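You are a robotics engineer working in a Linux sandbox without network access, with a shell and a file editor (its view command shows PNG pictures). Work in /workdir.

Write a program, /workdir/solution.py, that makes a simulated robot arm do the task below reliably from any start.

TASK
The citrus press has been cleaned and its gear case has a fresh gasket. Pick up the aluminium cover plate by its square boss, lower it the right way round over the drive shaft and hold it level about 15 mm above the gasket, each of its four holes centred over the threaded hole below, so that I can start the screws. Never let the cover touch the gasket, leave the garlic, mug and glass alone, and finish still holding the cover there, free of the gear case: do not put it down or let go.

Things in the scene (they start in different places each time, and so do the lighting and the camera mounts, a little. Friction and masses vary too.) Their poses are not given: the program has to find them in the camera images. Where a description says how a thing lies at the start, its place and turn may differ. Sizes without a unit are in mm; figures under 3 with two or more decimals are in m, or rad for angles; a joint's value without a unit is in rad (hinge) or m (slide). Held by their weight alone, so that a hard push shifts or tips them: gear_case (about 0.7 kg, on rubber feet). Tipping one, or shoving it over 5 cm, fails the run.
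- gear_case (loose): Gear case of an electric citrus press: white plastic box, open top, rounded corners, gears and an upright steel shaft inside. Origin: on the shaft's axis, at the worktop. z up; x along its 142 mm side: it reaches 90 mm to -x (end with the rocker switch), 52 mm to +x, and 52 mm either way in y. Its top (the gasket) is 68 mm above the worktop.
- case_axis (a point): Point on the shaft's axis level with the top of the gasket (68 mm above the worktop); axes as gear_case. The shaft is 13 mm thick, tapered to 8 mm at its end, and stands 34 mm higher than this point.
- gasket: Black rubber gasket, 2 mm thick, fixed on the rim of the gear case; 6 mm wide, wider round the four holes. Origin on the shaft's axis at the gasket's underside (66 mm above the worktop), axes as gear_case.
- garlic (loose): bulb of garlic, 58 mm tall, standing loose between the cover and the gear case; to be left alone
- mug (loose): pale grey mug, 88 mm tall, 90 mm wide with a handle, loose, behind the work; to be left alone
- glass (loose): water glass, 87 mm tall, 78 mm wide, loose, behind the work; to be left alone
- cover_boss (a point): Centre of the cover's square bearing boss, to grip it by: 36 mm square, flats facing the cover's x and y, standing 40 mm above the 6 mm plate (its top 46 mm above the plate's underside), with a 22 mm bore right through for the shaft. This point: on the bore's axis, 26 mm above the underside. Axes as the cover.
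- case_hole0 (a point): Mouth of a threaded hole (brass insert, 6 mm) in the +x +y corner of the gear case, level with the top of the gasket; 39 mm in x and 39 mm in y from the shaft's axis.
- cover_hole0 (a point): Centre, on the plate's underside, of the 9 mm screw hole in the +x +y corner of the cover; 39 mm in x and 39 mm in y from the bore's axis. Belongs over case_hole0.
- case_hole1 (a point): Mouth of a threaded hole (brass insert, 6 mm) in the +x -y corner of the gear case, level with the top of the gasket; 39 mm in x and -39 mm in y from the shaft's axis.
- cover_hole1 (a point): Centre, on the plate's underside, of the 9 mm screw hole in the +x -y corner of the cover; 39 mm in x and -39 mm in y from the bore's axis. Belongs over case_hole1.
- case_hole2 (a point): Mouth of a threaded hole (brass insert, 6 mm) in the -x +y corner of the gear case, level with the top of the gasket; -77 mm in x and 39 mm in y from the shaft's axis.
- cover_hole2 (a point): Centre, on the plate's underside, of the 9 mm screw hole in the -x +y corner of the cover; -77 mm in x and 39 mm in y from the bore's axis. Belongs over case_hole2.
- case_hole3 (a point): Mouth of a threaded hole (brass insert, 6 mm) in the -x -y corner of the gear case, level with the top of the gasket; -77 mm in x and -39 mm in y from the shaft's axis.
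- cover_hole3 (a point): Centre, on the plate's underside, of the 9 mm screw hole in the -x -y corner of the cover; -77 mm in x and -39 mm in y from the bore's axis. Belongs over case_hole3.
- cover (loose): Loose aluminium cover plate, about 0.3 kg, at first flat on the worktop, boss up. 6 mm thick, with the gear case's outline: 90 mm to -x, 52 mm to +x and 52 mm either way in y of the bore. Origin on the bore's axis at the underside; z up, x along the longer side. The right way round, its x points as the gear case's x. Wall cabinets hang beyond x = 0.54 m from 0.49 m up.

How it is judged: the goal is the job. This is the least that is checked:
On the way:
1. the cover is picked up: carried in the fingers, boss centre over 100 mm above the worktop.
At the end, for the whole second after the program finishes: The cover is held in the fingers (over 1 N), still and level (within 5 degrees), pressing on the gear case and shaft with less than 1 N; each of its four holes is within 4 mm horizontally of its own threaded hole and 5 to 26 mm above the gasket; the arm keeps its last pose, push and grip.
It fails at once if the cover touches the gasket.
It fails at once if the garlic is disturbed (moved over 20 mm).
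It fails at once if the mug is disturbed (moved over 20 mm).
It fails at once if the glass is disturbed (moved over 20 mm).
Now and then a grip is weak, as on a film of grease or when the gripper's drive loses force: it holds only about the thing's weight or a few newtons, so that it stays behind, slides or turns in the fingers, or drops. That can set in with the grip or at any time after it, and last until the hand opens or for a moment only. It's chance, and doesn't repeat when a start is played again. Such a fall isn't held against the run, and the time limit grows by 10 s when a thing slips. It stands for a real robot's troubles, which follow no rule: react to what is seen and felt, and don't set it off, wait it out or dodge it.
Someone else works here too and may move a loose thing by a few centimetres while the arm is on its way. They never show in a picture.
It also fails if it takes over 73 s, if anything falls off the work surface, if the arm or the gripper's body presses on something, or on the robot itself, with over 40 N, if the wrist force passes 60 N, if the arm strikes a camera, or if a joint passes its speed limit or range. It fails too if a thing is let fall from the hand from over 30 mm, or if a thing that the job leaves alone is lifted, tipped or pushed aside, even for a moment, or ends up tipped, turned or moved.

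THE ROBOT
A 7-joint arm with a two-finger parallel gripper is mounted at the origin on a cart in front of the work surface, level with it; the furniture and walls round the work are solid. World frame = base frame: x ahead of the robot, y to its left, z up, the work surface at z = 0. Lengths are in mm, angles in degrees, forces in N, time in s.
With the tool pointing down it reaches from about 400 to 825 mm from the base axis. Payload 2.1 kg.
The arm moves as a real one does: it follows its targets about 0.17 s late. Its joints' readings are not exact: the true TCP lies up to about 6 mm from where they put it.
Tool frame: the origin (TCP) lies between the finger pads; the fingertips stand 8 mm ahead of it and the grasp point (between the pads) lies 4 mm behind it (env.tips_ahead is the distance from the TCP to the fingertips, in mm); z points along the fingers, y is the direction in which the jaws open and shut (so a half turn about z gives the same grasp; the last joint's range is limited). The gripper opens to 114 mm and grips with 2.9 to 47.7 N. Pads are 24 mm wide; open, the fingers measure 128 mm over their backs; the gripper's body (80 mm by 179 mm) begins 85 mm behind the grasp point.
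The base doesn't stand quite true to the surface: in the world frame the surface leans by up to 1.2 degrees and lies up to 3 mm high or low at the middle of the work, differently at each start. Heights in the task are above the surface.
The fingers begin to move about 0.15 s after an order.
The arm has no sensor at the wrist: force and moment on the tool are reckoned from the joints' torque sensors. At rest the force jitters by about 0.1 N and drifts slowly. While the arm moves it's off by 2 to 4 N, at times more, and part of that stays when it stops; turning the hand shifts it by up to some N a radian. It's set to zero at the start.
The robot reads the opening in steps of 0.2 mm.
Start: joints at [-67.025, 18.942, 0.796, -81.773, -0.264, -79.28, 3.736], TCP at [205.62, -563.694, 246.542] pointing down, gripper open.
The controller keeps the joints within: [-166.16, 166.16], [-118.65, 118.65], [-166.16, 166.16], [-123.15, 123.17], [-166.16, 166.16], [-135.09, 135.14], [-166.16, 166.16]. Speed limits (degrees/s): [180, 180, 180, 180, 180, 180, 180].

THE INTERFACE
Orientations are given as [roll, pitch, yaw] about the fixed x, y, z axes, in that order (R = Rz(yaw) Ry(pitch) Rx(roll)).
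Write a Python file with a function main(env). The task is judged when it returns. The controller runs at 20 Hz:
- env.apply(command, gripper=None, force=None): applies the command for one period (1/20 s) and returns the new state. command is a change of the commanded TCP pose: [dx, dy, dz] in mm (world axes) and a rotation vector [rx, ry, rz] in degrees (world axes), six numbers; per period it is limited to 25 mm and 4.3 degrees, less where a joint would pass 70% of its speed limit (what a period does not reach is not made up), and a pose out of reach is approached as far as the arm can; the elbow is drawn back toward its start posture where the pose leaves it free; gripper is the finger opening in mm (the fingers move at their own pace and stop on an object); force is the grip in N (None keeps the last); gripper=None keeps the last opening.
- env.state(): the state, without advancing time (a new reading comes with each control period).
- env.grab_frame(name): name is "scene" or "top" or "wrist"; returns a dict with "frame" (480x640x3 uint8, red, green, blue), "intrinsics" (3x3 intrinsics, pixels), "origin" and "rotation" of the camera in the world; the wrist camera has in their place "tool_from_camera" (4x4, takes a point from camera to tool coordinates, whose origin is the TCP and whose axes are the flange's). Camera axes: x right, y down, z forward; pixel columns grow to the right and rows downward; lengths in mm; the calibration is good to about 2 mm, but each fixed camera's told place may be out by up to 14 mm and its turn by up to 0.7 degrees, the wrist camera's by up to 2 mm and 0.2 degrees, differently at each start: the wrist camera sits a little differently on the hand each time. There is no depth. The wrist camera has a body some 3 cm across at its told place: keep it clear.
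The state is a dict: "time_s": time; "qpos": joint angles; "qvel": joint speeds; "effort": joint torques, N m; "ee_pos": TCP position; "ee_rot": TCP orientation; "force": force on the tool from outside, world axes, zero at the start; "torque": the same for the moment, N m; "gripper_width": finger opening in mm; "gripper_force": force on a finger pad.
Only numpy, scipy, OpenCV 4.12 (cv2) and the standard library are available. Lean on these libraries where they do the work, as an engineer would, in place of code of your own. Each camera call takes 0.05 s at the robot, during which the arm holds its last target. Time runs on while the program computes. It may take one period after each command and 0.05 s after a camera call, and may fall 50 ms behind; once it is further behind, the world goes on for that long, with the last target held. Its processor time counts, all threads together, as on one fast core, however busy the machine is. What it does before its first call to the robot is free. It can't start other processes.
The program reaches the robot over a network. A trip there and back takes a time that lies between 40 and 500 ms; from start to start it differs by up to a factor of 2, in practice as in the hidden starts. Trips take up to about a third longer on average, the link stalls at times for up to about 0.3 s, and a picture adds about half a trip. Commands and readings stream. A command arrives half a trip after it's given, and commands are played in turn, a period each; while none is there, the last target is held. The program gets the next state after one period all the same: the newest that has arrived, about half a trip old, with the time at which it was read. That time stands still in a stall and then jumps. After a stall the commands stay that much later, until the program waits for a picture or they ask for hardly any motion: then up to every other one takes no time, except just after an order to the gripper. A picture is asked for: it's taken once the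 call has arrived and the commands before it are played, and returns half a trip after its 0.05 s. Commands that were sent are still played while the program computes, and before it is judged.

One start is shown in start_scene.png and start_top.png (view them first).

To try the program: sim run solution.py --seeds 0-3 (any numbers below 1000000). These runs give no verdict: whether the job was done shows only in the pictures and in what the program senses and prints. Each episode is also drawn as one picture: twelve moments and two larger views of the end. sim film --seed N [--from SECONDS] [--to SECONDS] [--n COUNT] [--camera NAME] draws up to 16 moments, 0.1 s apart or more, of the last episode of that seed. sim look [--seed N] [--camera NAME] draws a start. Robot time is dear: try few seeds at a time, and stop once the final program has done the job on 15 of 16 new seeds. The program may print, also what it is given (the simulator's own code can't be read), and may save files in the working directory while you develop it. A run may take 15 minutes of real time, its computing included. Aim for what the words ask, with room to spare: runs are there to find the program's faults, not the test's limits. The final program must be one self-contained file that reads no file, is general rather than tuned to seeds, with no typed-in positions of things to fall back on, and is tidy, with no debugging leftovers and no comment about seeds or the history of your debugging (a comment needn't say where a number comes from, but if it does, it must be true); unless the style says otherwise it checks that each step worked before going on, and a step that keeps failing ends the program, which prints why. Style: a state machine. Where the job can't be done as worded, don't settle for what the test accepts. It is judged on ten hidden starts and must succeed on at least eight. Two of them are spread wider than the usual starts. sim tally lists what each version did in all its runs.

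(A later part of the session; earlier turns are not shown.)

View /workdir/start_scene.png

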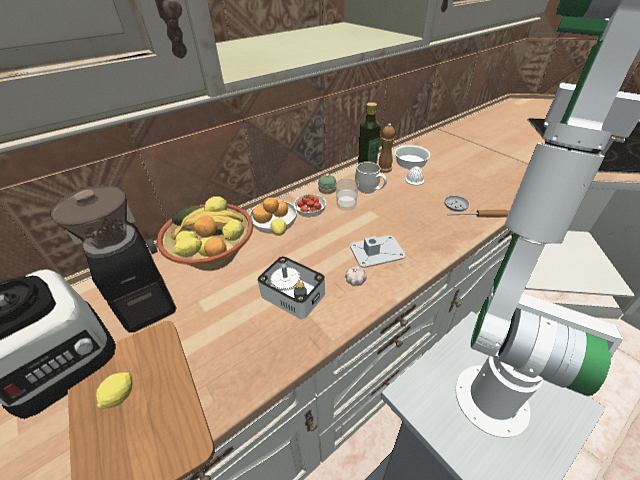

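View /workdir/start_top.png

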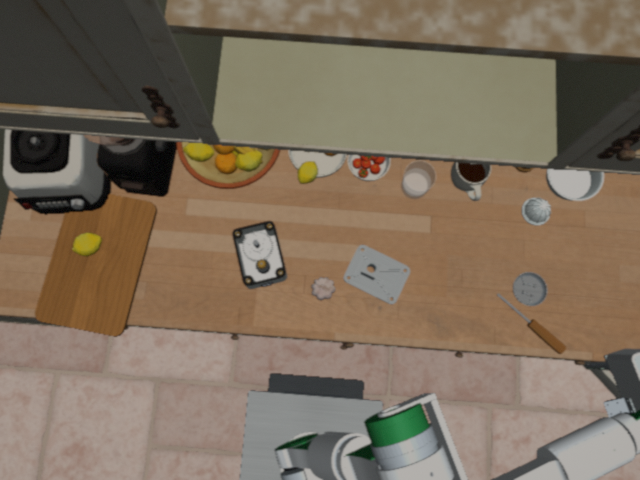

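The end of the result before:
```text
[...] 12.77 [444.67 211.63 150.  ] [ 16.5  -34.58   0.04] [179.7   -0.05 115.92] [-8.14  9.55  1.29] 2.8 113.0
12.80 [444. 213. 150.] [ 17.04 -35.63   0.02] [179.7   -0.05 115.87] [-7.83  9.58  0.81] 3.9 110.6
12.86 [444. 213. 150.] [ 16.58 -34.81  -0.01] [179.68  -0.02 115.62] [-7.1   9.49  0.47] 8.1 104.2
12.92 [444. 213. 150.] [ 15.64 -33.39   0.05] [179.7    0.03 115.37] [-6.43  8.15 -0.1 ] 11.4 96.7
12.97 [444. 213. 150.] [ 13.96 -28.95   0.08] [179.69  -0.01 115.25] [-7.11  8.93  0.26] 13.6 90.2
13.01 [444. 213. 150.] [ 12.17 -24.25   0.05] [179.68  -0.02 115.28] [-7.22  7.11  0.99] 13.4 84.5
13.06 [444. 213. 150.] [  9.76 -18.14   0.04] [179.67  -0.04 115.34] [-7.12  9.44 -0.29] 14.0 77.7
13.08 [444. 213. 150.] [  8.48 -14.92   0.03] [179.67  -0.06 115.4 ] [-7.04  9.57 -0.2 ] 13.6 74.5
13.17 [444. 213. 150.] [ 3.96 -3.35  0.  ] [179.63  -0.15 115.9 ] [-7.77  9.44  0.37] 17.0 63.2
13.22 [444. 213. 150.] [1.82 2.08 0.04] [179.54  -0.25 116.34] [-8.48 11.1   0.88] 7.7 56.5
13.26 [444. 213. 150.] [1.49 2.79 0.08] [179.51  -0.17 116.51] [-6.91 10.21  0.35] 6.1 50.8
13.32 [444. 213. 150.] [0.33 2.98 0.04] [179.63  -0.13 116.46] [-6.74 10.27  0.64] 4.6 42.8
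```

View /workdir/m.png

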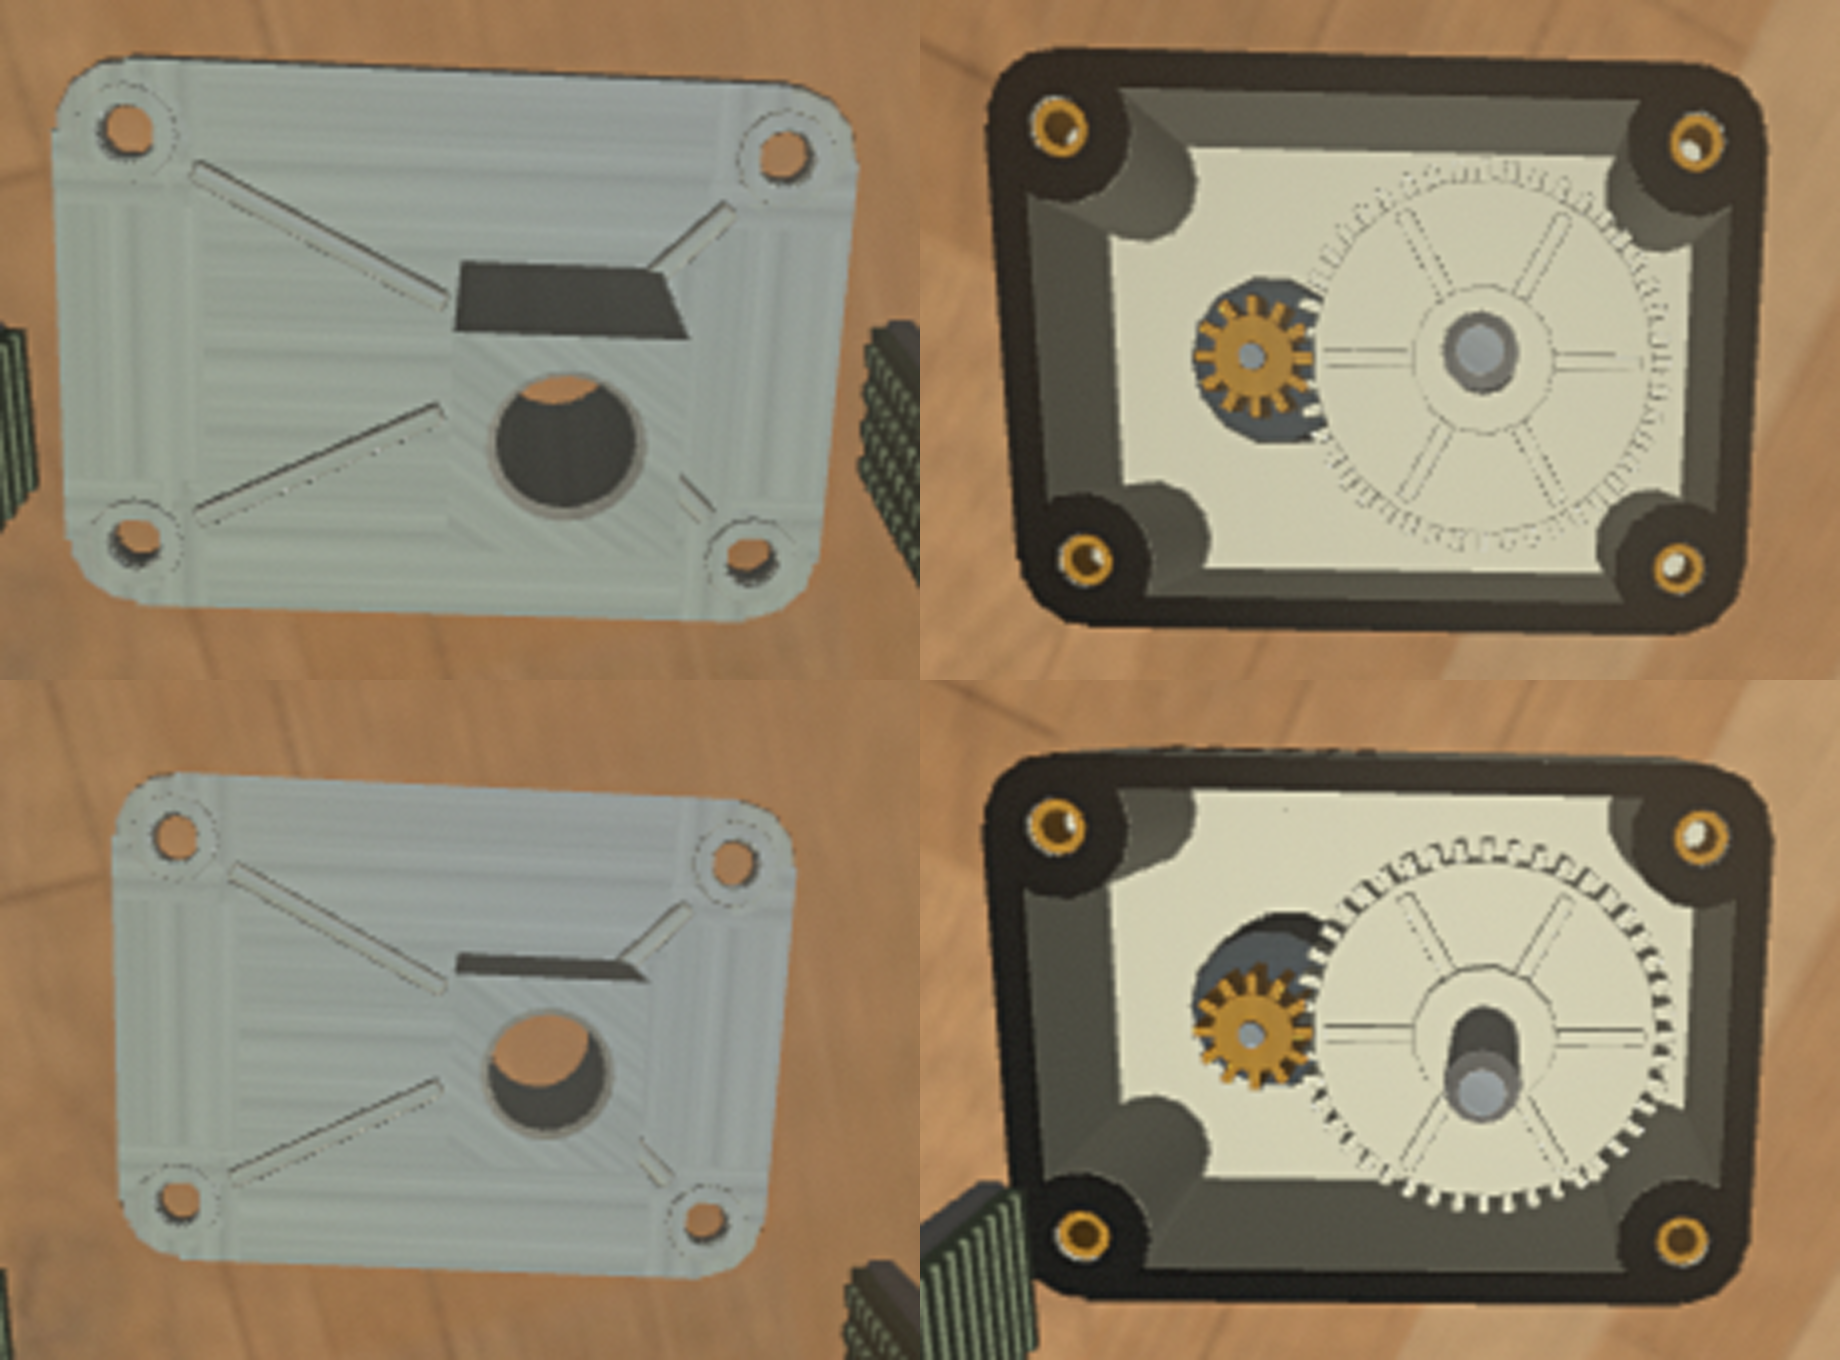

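```bash
cd /workdir; cat > t1.py <<'E'
import pickle,cv2,numpy as np
from scipy.spatial.transform import Rotation as Ro
log,pics=pickle.load(open('d/p1.pk','rb'))
A=[];b=[]
for s,_ in log:
    q=np.radians(s['qpos']);R=Ro.identity();cols=[np.array([0,0,1.])]
    for i,(ax,sg) in enumerate(zip('zyzyzyz',[1,1,1,-1,1,-1,1])):
        R=R*Ro.from_euler(ax,sg*q[i])
        if i in(1,3,5): cols.append(R.apply([0,0,1]))
    A.append(np.array(cols).T);b.append(s['ee_pos'])
x,r,*_=np.linalg.lstsq(np.vstack(A),np.hstack(b),rcond=None);print(x,np.sqrt(r/len(b)))
I=[]
for k in (2,4):
  f=pics[k][3]['scene'];im=f['frame'].copy();R=Ro.from_euler('xyz',f['rotation'],degrees=True).as_matrix()
  p=pics[k][2]['ee_pos']
  im=cv2.resize(im,None,fx=2,fy=2)
  for P in [p+[0,0,h] for h in range(0,401,50)]+[[540,y,490] for y in range(-400,500,50)]:
    c=f['intrinsics']@R.T@(P-f['origin']);cv2.circle(im,tuple((2*c[:2]/c[2]).astype(int)),3,(255,0,0),-1)
  I.append(im[:700,100:1000])
cv2.imwrite('m.png',np.hstack(I)[...,::-1])
E
python3 t1.py; for s in $(seq 7 30); do sim look --seed $s --camera top >/dev/null; done; python3 -c "
import cv2,numpy as np
I=[cv2.imread(f'pics/look_{i}.png')[140:340,100:560] for i in range(8,32)]
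cv2.imwrite('m2.png',np.vstack([np.hstack(I[i:i+4]) for i in range(0,24,4)]))"
```

View /workdir/m.png

View /workdir/m2.png

```text
[-699.85175211  671.30063881  423.56596106 -376.1877554 ] [35.20747164]
```

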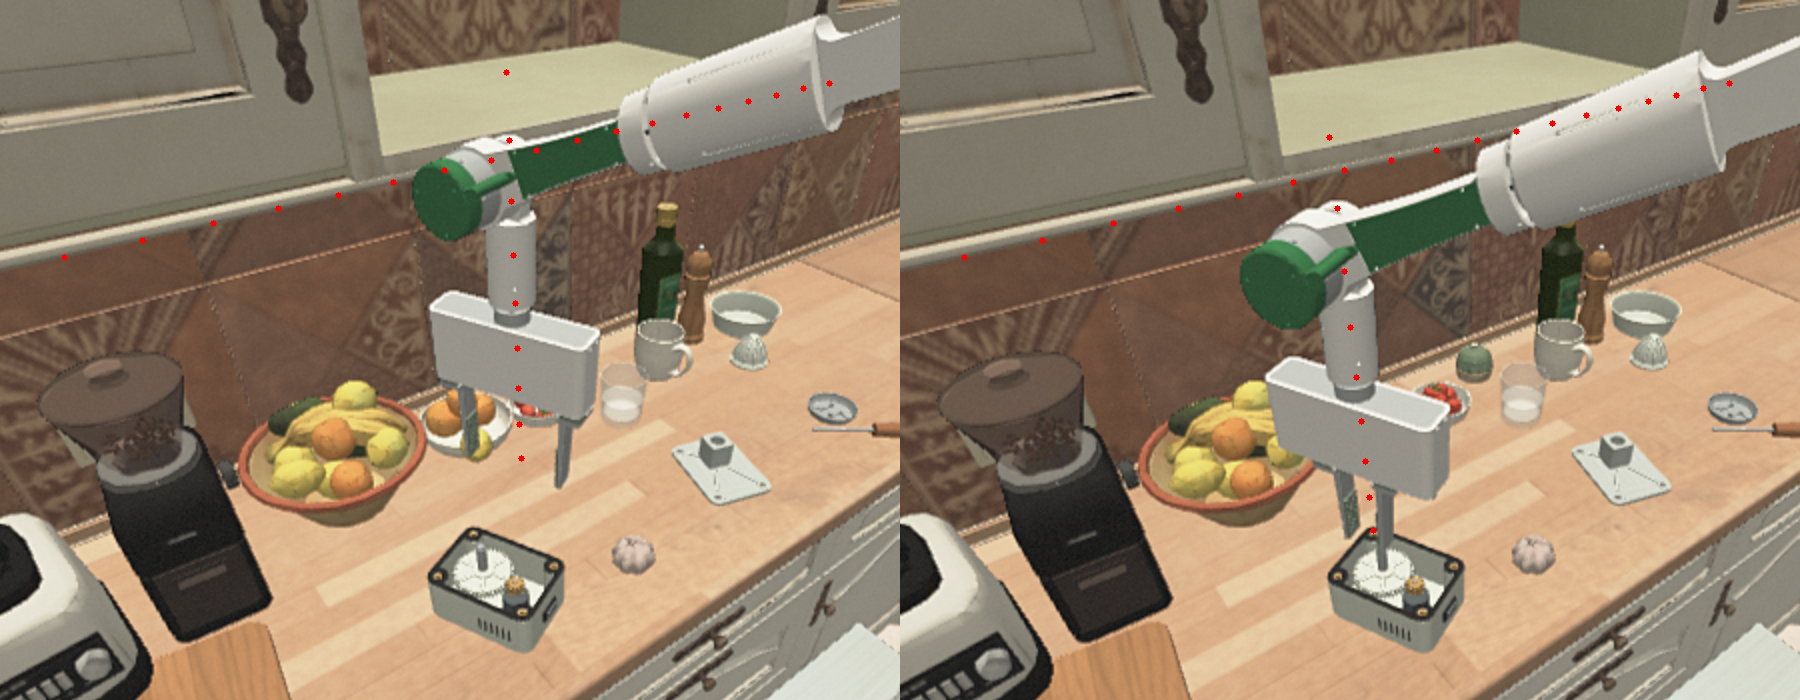

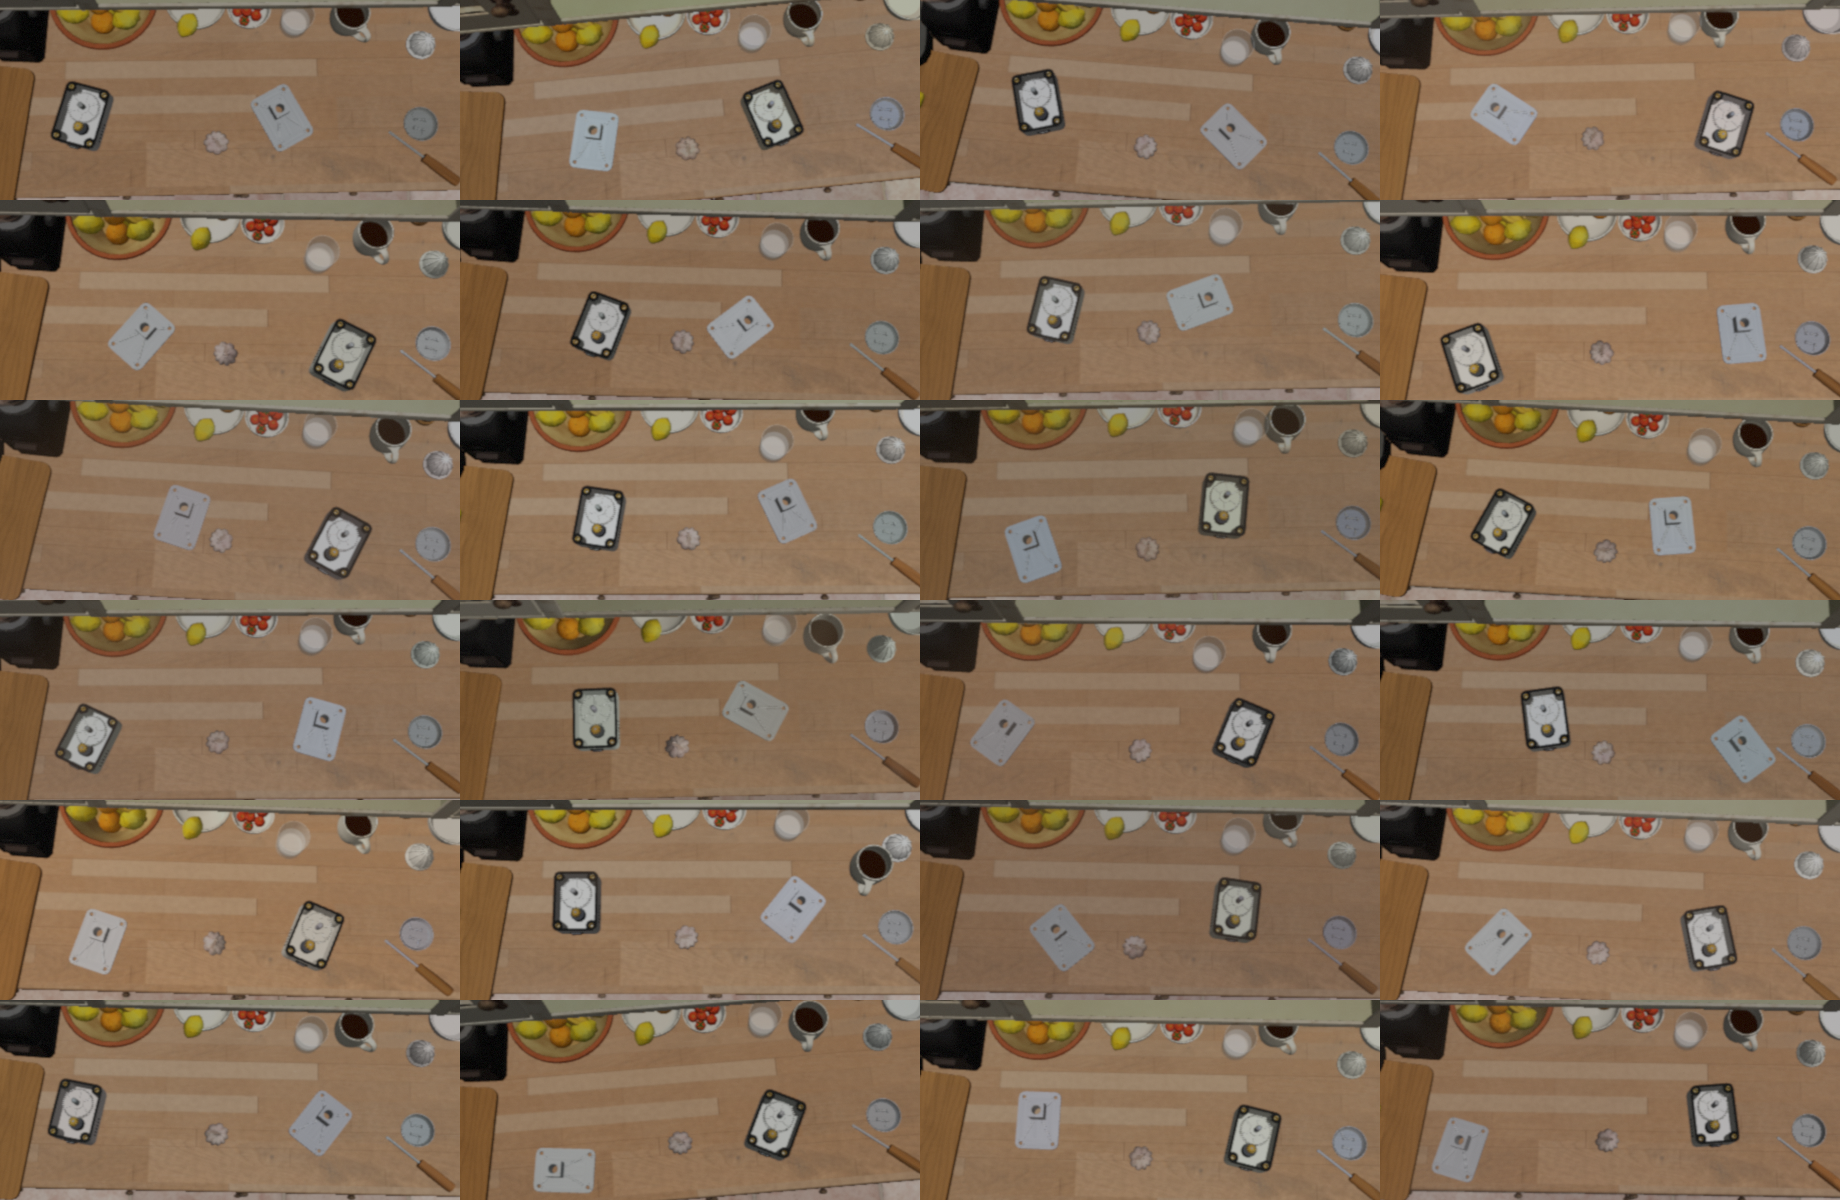

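```bash
cd /workdir; cat > vis.py <<'E'
"""Hold the citrus press's cover level over its gear case, ready for the screws.

The top camera finds both parts roughly.  The wrist camera then measures them by
fitting their known edges.  The cover in the fingers and the case below it are
measured in the same picture, so errors of the arm and of the camera mount cancel.
Lengths are in mm, angles in degrees, poses are 4x4 matrices.
"""
from dataclasses import dataclass
from itertools import product

import cv2
import numpy as np
from scipy.optimize import least_squares
from scipy.spatial.transform import Rotation

# The parts, in their own frames (origin on the bore's or shaft's axis; the
# cover's at its underside, the case's level with the top of the gasket).
X_MIN, X_MAX, HALF_WIDTH, CORNER = -90.0, 52.0, 52.0, 13.0
X_MID = (X_MIN + X_MAX) / 2
HOLES = np.array([[39.0, 39, 0], [39, -39, 0], [-77, 39, 0], [-77, -39, 0]])
PLATE, BOSS_TOP, BOSS_HALF, BORE = 6.0, 46.0, 18.0, 11.0
CASE_HEIGHT, SHAFT_TOP, GASKET_WIDTH = 68.0, 34.0, 6.0


# ---------------------------------------------------------------- geometry

def pose(position=(0, 0, 0), rpy=(0, 0, 0)):
    T = np.eye(4)
    T[:3, :3] = Rotation.from_euler("xyz", rpy, degrees=True).as_matrix()
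    T[:3, 3] = position
    return T


def from_vector(v):
    """Pose from a translation and a rotation vector."""
    T = np.eye(4)
    T[:3, :3] = Rotation.from_rotvec(v[3:], degrees=True).as_matrix()
    T[:3, 3] = v[:3]
    return T


def turn_of(R):
    return Rotation.from_matrix(R[:3, :3]).as_rotvec(degrees=True)


def transform(T, points):
    return np.asarray(points, float) @ T[:3, :3].T + T[:3, 3]


def yaw_of(T):
    return np.degrees(np.arctan2(T[1, 0], T[0, 0]))


def wrap(angle):
    return (angle + 180) % 360 - 180


def hole_shift(A, B):
    """The farthest that any screw hole lies apart in two poses of a part."""
    return np.linalg.norm(transform(A, HOLES) - transform(B, HOLES), axis=1).max()


def box(xs, ys, zs):
    return np.array(list(product(xs, ys, zs)), float)


# ------------------------------------------------------------- part models
# An edge is a set of rows (point, normal); the normal points off the part's top face.

def arc(x, y, z, radius, start=0, stop=360, sign=1, step=1.5):
    count = max(4, int(np.radians(stop - start) * radius / step))
    a = np.radians(start + (np.arange(count) + 0.5) * (stop - start) / count)
    radial = np.c_[np.cos(a), np.sin(a), np.zeros(count)]
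    return np.c_[radial * radius + (x, y, z), sign * radial]


def line(a, b, z, normal, step=2.5):
    count = int(np.hypot(*np.subtract(b, a)) / step)
    return np.c_[np.linspace(a, b, count), np.tile([z, *normal, 0], (count, 1))]


def sides(z, inset, margin, sign):
    """The four straight sides, `inset` within the outline and `margin` short of its corners."""
    x0, x1, y = X_MIN + margin, X_MAX - margin, HALF_WIDTH - margin
    edge = HALF_WIDTH - inset
    return np.vstack([line((x0, edge), (x1, edge), z, (0, sign)),
                      line((x0, -edge), (x1, -edge), z, (0, -sign)),
                      line((X_MAX - inset, -y), (X_MAX - inset, y), z, (sign, 0)),
                      line((X_MIN + inset, -y), (X_MIN + inset, y), z, (-sign, 0))])


def outline(z):
    corners = [arc(x, y, z, CORNER, a, a + 90, step=2.5)
               for (x, y, _), a in zip(HOLES, (0, 270, 90, 180))]
    return np.vstack([sides(z, 0, CORNER, 1), *corners])


def hole_rims(z, radius):
    return np.vstack([arc(x, y, z, radius, sign=-1) for x, y, _ in HOLES])


def outline_distance(x, y):
    """Signed distance from the parts' common outline, negative inside."""
    dx = np.abs(x - X_MID) - (X_MAX - X_MID - CORNER)
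    dy = np.abs(y) - (HALF_WIDTH - CORNER)
    return np.hypot(dx.clip(0), dy.clip(0)) + np.minimum(np.maximum(dx, dy), 0) - CORNER


def blackness(rgb, worktop):
    return np.clip((0.7 - rgb.sum(-1) / worktop.sum()) / 0.3, 0, 1)


def greyness(rgb, worktop):
    def warmth(c):
        return (c[..., 0] - c[..., 2]) / (c.sum(-1) + 1)
    grey = np.clip((warmth(worktop) - warmth(rgb) - 0.04) / 0.06, 0, 1)
    return grey * (1 - blackness(rgb, worktop))


@dataclass
class Part:
    name: str
    edges: np.ndarray
    face_z: float       # height of the outlined face in the part's frame
    colour: object      # how much a pixel looks like that face, 0 to 1
    rim: float          # width of the band of that colour inside the outline
    mark: tuple         # centre of a dark disc that tells the two ends apart
    tower: np.ndarray   # corners of what stands on the face and hides part of it


COVER = Part("cover",
             np.vstack([outline(PLATE), hole_rims(PLATE, 4.5),
                        arc(0, 0, BOSS_TOP, BORE, sign=-1)]),
             PLATE, greyness, 14.0, (0, 0, BOSS_TOP),
             box((-BOSS_HALF, BOSS_HALF), (-BOSS_HALF, BOSS_HALF), (PLATE, BOSS_TOP)))
CASE = Part("gear case",
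            np.vstack([outline(0), hole_rims(0, 5.5), sides(0, GASKET_WIDTH, 30, -1)]),
            0.0, blackness, GASKET_WIDTH, (-44, 0, -12),
            box((-7, 7), (-7, 7), (0, SHAFT_TOP)))


# ------------------------------------------------------------------ vision

class View:
    """A picture with its camera's pose and a mask of the pixels that are not hidden."""

    def __init__(self, shot, camera):
        self.image = cv2.GaussianBlur(shot["frame"].astype(np.float32), (0, 0), 0.6)
        self.K = np.asarray(shot["intrinsics"], float)
        self.from_world = np.linalg.inv(camera)
        self.clear = np.ones(self.image.shape[:2], np.float32)

    def project(self, points):
        p = transform(self.from_world, points) @ self.K.T
        return p[..., :2] / np.maximum(p[..., 2:], 1.0)

    def silhouette(self, corners):
        return cv2.convexHull(self.project(corners).round().astype(np.int32))

    def hide(self, corners, margin=3):
        hull = self.silhouette(corners)
        cv2.fillConvexPoly(self.clear, hull, 0)
        cv2.polylines(self.clear, [hull], True, 0, 2 * margin)

    def sample(self, pixels):
        """Colours and visibility at a 2-D array of pixel positions."""
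        grid = pixels.astype(np.float32)
        return (cv2.remap(self.image, grid, None, cv2.INTER_LINEAR),
                cv2.remap(self.clear, grid, None, cv2.INTER_LINEAR) > 0.99)


def search(view, part, z, xs, ys, yaws, cell=2.0):
    """Best match (pose, score up to 1) of a part lying level at height z, with its
    middle within the ranges xs and ys.  Which end is which is left open."""
    half = int(96 / cell)
    gx = np.arange(xs[0] - half * cell, xs[1] + half * cell, cell)
    gy = np.arange(ys[0] - half * cell, ys[1] + half * cell, cell)
    X, Y = np.meshgrid(gx, gy)
    rgb, seen = view.sample(view.project(np.dstack([X, Y, np.full_like(X, z + part.face_z)])))
    warm = seen & (rgb[..., 0] > 1.25 * rgb[..., 2]) & (rgb[..., 0] > 50)
    if not warm.any():
        return None, 0.0
    likeness = (part.colour(rgb, np.median(rgb[warm], axis=0)) * seen).astype(np.float32)
    seen = seen.astype(np.float32)

    def mean_under(band):
        band = band.astype(np.float32)
        count = cv2.matchTemplate(seen, band, cv2.TM_CCORR)
        total = cv2.matchTemplate(likeness, band, cv2.TM_CCORR)
        return total / np.maximum(count, 0.3 * band.sum())

    u, v = np.meshgrid(*[np.arange(-half, half + 1) * cell] * 2)
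    best = None, 0.0
    for yaw in yaws:
        c, s = np.cos(np.radians(yaw)), np.sin(np.radians(yaw))
        d = outline_distance(c * u + s * v + X_MID, c * v - s * u)
        off_face = (d > 1) & (d < 9)
        if part is CASE:
            off_face |= d < -22
        score = mean_under((d < 0) & (d > -part.rim)) - mean_under(off_face)
        _, top, _, (i, j) = cv2.minMaxLoc(score)
        if top > best[1]:
            middle = pose((gx[i + half], gy[j + half], z), (0, 0, yaw))
            best = middle @ pose((-X_MID, 0, 0)), top
    return best


def right_way_round(view, part, T):
    """T or its half turn, whichever puts the part's mark on the darker spot."""
    disc = np.vstack([arc(*part.mark, r)[:, :3] for r in (3, 6, 9)])
    options = [T, T @ pose((2 * X_MID, 0, 0), (0, 0, 180))]
    blue = []
    for option in options:
        rgb, seen = view.sample(view.project(transform(option, disc))[None])
        if seen.mean() < 0.6:
            return T
        blue.append(rgb[seen][:, 2].mean())
    return options[int(np.argmin(blue))]


def find_edges(view, part, T, reach):
    """Look `reach` pixels either way across each model edge for the end of the part's face.
    Returns the model points, their image normals, the pixels found, and which
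    of the points were visible and which were found."""
    points, normals = part.edges[:, :3], part.edges[:, 3:]
    at = view.project(transform(T, points))
    along = view.project(transform(T, points + np.cross(normals, (0, 0, 0.5)))) - at
    outward = view.project(transform(T, points + 0.5 * normals)) - at
    across = along[:, ::-1] * (1, -1)
    across *= np.sign((across * outward).sum(1))[:, None]
    across /= np.linalg.norm(across, axis=1)[:, None] + 1e-9

    steps = np.arange(-reach - 2, reach + 2.1, 0.5)
    rgb, seen = view.sample(at[:, None] + steps[:, None] * across[:, None])
    tower = view.silhouette(transform(T, part.tower))
    behind = np.array([cv2.pointPolygonTest(tower, (float(x), float(y)), True) > -3 for x, y in at])
    visible = seen.all(1) & ~(behind & (points[:, 2] == part.face_z))
    if not visible.any():
        return points, across, at, visible, visible

    face = np.median(view.sample((at - 4 * across)[None])[0][0, visible], axis=0)
    slope = np.linalg.norm(rgb[:, 4:] - rgb[:, :-4], axis=2)           # at steps[2:-2]
    on_face = np.exp(-(np.linalg.norm(rgb[:, :-8] - face, axis=2) / 55) ** 2)
    left, mid, right = slope[:, 1:-3], slope[:, 2:-2], slope[:, 3:-1]  # mid at steps[4:-4]
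    peak = (mid >= left) & (mid > right) & (mid > 14)
    merit = peak * np.minimum(mid, 60) * on_face * np.exp(-0.5 * (steps[4:-4] / (reach + 1)) ** 2)
    pick = np.arange(len(at)), merit.argmax(1)
    bend = np.maximum(2 * mid[pick] - left[pick] - right[pick], 1e-6)
    offset = steps[4:-4][pick[1]] + np.clip(0.25 * (right[pick] - left[pick]) / bend, -0.5, 0.5)
    return points, across, at + offset[:, None] * across, visible, visible & (merit[pick] > 6)


def fit(view, part, guess, spread, reaches=(9, 6, 4, 2.5, 2)):
    """Fit a part's pose to the picture's edges.  `spread` is the uncertainty of the guess
    (x, y, z and turns, in the part's axes).  Returns the pose and the share of the
    visible edges that agree with it."""
    change = np.zeros(6)
    for reach in reaches:
        points, across, found, visible, good = find_edges(
            view, part, guess @ from_vector(change), reach)
        if good.sum() < 25:
            return guess, 0.0

        def misfit(v):
            at = view.project(transform(guess @ from_vector(v), points[good]))
            return ((at - found[good]) * across[good]).sum(1)

        def residuals(v):
            error, scale = misfit(v), reach / 4
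            return np.r_[scale * np.sign(error) * np.sqrt(np.log1p((error / scale) ** 2)),
                         v / spread]

        change = least_squares(residuals, change, method="lm", xtol=1e-4, ftol=1e-4,
                               x_scale=1.0, max_nfev=70).x
    return guess @ from_vector(change), (np.abs(misfit(change)) < 1).sum() / visible.sum()


def wrist_view(shot, tool, opening):
    """A wrist picture with the gripper masked out."""
    view = View(shot, tool @ shot["tool_from_camera"])
    view.hide(transform(tool, box((-40, 40), (-90, 90), (-160, -89))))
    for side in (-1, 1):
        inner = side * opening / 2
        view.hide(transform(tool, np.vstack([
            box((-12, 12), (inner, inner + side * 7), (8,)),
            box((-14, 14), (inner, inner + side * 18), (-80,))])))
        view.hide(transform(tool, box((-24, 24), (inner, inner + side * 45), (-89, -76))))
    return view
E
cat > t2.py <<'E'
import pickle,glob,time
from vis import *
np.set_printoptions(precision=2,suppress=True,linewidth=200)
def show(T): return np.r_[T[:3,3],Rotation.from_matrix(T[:3,:3]).as_euler('xyz',degrees=True)]
def draw(v,part,T,Z=2):
    im=v.image.copy(); im[v.clear<1]=im[v.clear<1]*.6+(60,0,60)
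    im=cv2.resize(im.clip(0,255).astype(np.uint8),None,fx=Z,fy=Z,interpolation=cv2.INTER_CUBIC)
    pts,ac,fd,vis,good=find_edges(v,part,T,2); at=v.project(transform(T,pts))
    for a,f,vi,g in zip(at,fd,vis,good):
        if vi: cv2.circle(im,tuple(((a+.5)*Z-.5).round().astype(int)),1,(0,255,0) if g and np.linalg.norm(a-f)<1 else (255,0,0),-1)
    return im
def groups(v,part,T):
    pts,ac,fd,vis,good=find_edges(v,part,T,2); e=((fd-v.project(transform(T,pts)))*ac).sum(1)
    n0=len(sides(0,0,CORNER,1));n1=len(outline(0));n2=n1+len(hole_rims(0,4.5 if part is COVER else 5.5))
    return [np.array([np.median(e[a:b][good[a:b]]),e[a:b][good[a:b]].std(),good[a:b].sum()]) for a,b in((0,n0),(n0,n1),(n1,n2),(n2,9999)) if good[a:b].any()]
if __name__=='__main__':
    o=pickle.load(open(glob.glob('d/p0*')[0],'rb'))['top']
    for i in list(range(1,7))+list(range(8,32)):
        o2=dict(o,frame=cv2.imread(f'pics/look_{i}.png')[...,::-1])
        v=View(o2,pose(o['origin'],o['rotation']));r=[];t=time.process_time()
        for part,z in((COVER,0),(CASE,68)):
            T,sc=search(v,part,z,(300,580),(-460,460),range(-90,90,6),3.0);T=right_way_round(v,part,T);r+=[show(T)[[0,1,5]],round(sc,2)]
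            if i==1: part.T=T
        print(i,*r,round(time.process_time()-t,2))
    log,pics=pickle.load(open('d/p1.pk','rb'));I=[]
    for tag,f,s,_ in pics:
        part=COVER if tag[1]=='v' else CASE
        t=time.process_time()
        v=wrist_view(f,pose(s['ee_pos'],s['ee_rot']),s['gripper_width']);m=transform(part.T,[X_MID,0,0])
        T,sc=search(v,part,part.T[2,3],m[0]+np.array([-60,60]),m[1]+np.array([-60,60]),yaw_of(part.T)+np.arange(-30,31,3));T=right_way_round(v,part,T)
        t1=time.process_time()
        F,q=fit(v,part,T,np.array([10,10,10,1,1,5.]))
        print(tag,show(T),sc,show(F),q,t1-t,time.process_time()-t1,groups(v,part,F));I.append(draw(v,part,F)[100:900,200:1100])
    cv2.imwrite('m.png',np.vstack([np.hstack(I[:2]),np.hstack(I[3:5])])[...,::-1])
E
python3 t2.py
```

View /workdir/m.png

```text
1 [ 459.07 -222.87  -18.  ] 0.89 [443.36 207.73  24.  ] 0.64 0.25
2 [410.12 328.29 -42.  ] 0.92 [ 479.36 -302.73  -24.  ] 0.47 0.21
3 [ 480.37 -336.17  -36.  ] 0.9 [459.9  261.99   6.  ] 0.66 0.18
4 [ 462.58 -291.05   12.  ] 0.93 [445. 266.   0.] 0.71 0.18
5 [ 452.87 -214.07  -72.  ] 0.91 [369.58 292.05 -12.  ] 0.56 0.17
6 [474.9  240.01  -6.  ] 0.92 [ 474.58 -160.95  -12.  ] 0.29 0.18
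8 [ 463.45 -123.5    30.  ] 0.88 [471.07 329.13 -18.  ] 0.63 0.18
9 [414.9  222.01  -6.  ] 0.88 [ 462.07 -193.13   18.  ] 0.6 0.19
10 [ 413.12 -195.29   42.  ] 0.94 [501.58 254.95  12.  ] 0.62 0.19
11 [473.17 263.37  54.  ] 0.9 [ 438.07 -279.87  -18.  ] 0.45 0.19
12 [422.12 193.29 -42.  ] 0.87 [ 364.45 -274.5   -30.  ] 0.53 0.22
13 [ 434.17 -145.37  -54.  ] 0.96 [444.07 194.13 -18.  ] 0.58 0.23
14 [ 488.87 -148.07  -72.  ] 0.9 [480.58 208.05 -12.  ] 0.38 0.22
15 [ 423.9  -323.01    6.  ] 0.87 [372.07 319.87  18.  ] 0.62 0.23
16 [468.07 101.13 -18.  ] 0.9 [ 394.45 -265.5   -30.  ] 0.51 0.23
17 [ 476.36 -236.27   24.  ] 0.93 [462.58 199.05 -12.  ] 0.57 0.24
18 [396.07 277.87  18.  ] 0.87 [ 483.9  -182.99   -6.  ] 0.49 0.23
19 [ 444.9  -155.01    6.  ] 0.88 [448.45 229.5  -30.  ] 0.59 0.23
20 [ 435.07 -228.87  -18.  ] 0.93 [415.45 310.5  -30.  ] 0.28 0.23
21 [ 471.5  -149.55   60.  ] 0.92 [463. 212.   0.] 0.3 0.23
22 [435.37 335.83 -36.  ] 0.91 [ 419.36 -230.73  -24.  ] 0.69 0.18
23 [ 381.37 -313.83   36.  ] 0.94 [459.9  141.99   6.  ] 0.47 0.22
24 [414.07 302.13 -18.  ] 0.92 [ 413.36 -206.73  -24.  ] 0.3 0.23
25 [ 476.12 -271.71  -42.  ] 0.89 [502. 254.   0.] 0.7 0.24
26 [420.37 214.17  36.  ] 0.91 [ 474.58 -211.95  -12.  ] 0.33 0.23
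27 [410.12 247.29 -42.  ] 0.9 [ 408.9  -233.01    6.  ] 0.38 0.24
28 [ 443.12 -238.71  -42.  ] 0.89 [480.58 346.05 -12.  ] 0.55 0.23
29 [327. 312.  90.] 0.9 [ 437.36 -212.73  -24.  ] 0.71 0.24
30 [465.9  258.01  -6.  ] 0.88 [ 405.07 -249.87  -18.  ] 0.62 0.23
31 [396.07 347.13 -18.  ] 0.92 [ 462.9  -245.01    6.  ] 0.65 0.24
cv130 [ 463.07 -244.87    0.      0.      0.    -18.  ] 0.9214356541633606 [ 464.26 -243.84    2.2    -0.81    0.93  -16.77] 0.8888888888888888 0.10723202999999959 0.029223085000000815 [array([  0.02,   0.19, 123.  ]), array([-1.09,  0.17, 29.  ]), array([-0.55,  0.31, 72.  ]), array([-0.11,  0.41, 46.  ])]
cv75 [ 461.07 -242.87    0.      0.      0.    -18.  ] 0.9435041546821594 [ 462.09 -243.42    1.56   -0.25    0.23  -16.69] 0.8130081300813008 0.10532515999999958 0.02014942099999928 [array([ 0.05,  0.17, 71.  ]), array([-1.14,  0.29, 16.  ]), array([-0.69,  0.49, 36.  ])]
ca110 [453.36 187.73  68.     0.     0.    24.  ] 0.8918885588645935 [453.73 187.61  68.96   0.2    0.63  24.88] 0.9654255319148937 0.07649760199999989 0.019219532999999345 [array([  0.23,   0.15, 154.  ]), array([-0.33,  0.16, 32.  ]), array([ 0.7 ,  0.28, 91.  ]), array([ 0.29,  0.19, 98.  ])]
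ca40 [453.36 185.73  68.     0.     0.    24.  ] 0.8176829218864441 [452.75 186.89  69.54  -0.11   0.01  24.99] 0.8088888888888889 0.07777901599999915 0.01990462400000048 [array([ 0.45,  0.65, 97.  ]), array([-0.41,  0.21, 16.  ]), array([ 0.64,  0.42, 46.  ]), array([ 0.28,  0.19, 66.  ])]
ca0 [451.36 185.73  68.     0.     0.    24.  ] 0.7997087240219116 [452.72 186.18  69.8   -0.2    0.04  25.01] 0.9421965317919075 0.07679002300000093 0.017708365000000725 [array([ 0.24,  0.12, 68.  ]), array([-0.37,  0.39, 15.  ]), array([ 0.51,  0.32, 46.  ]), array([ 0.32,  0.16, 42.  ])]
```

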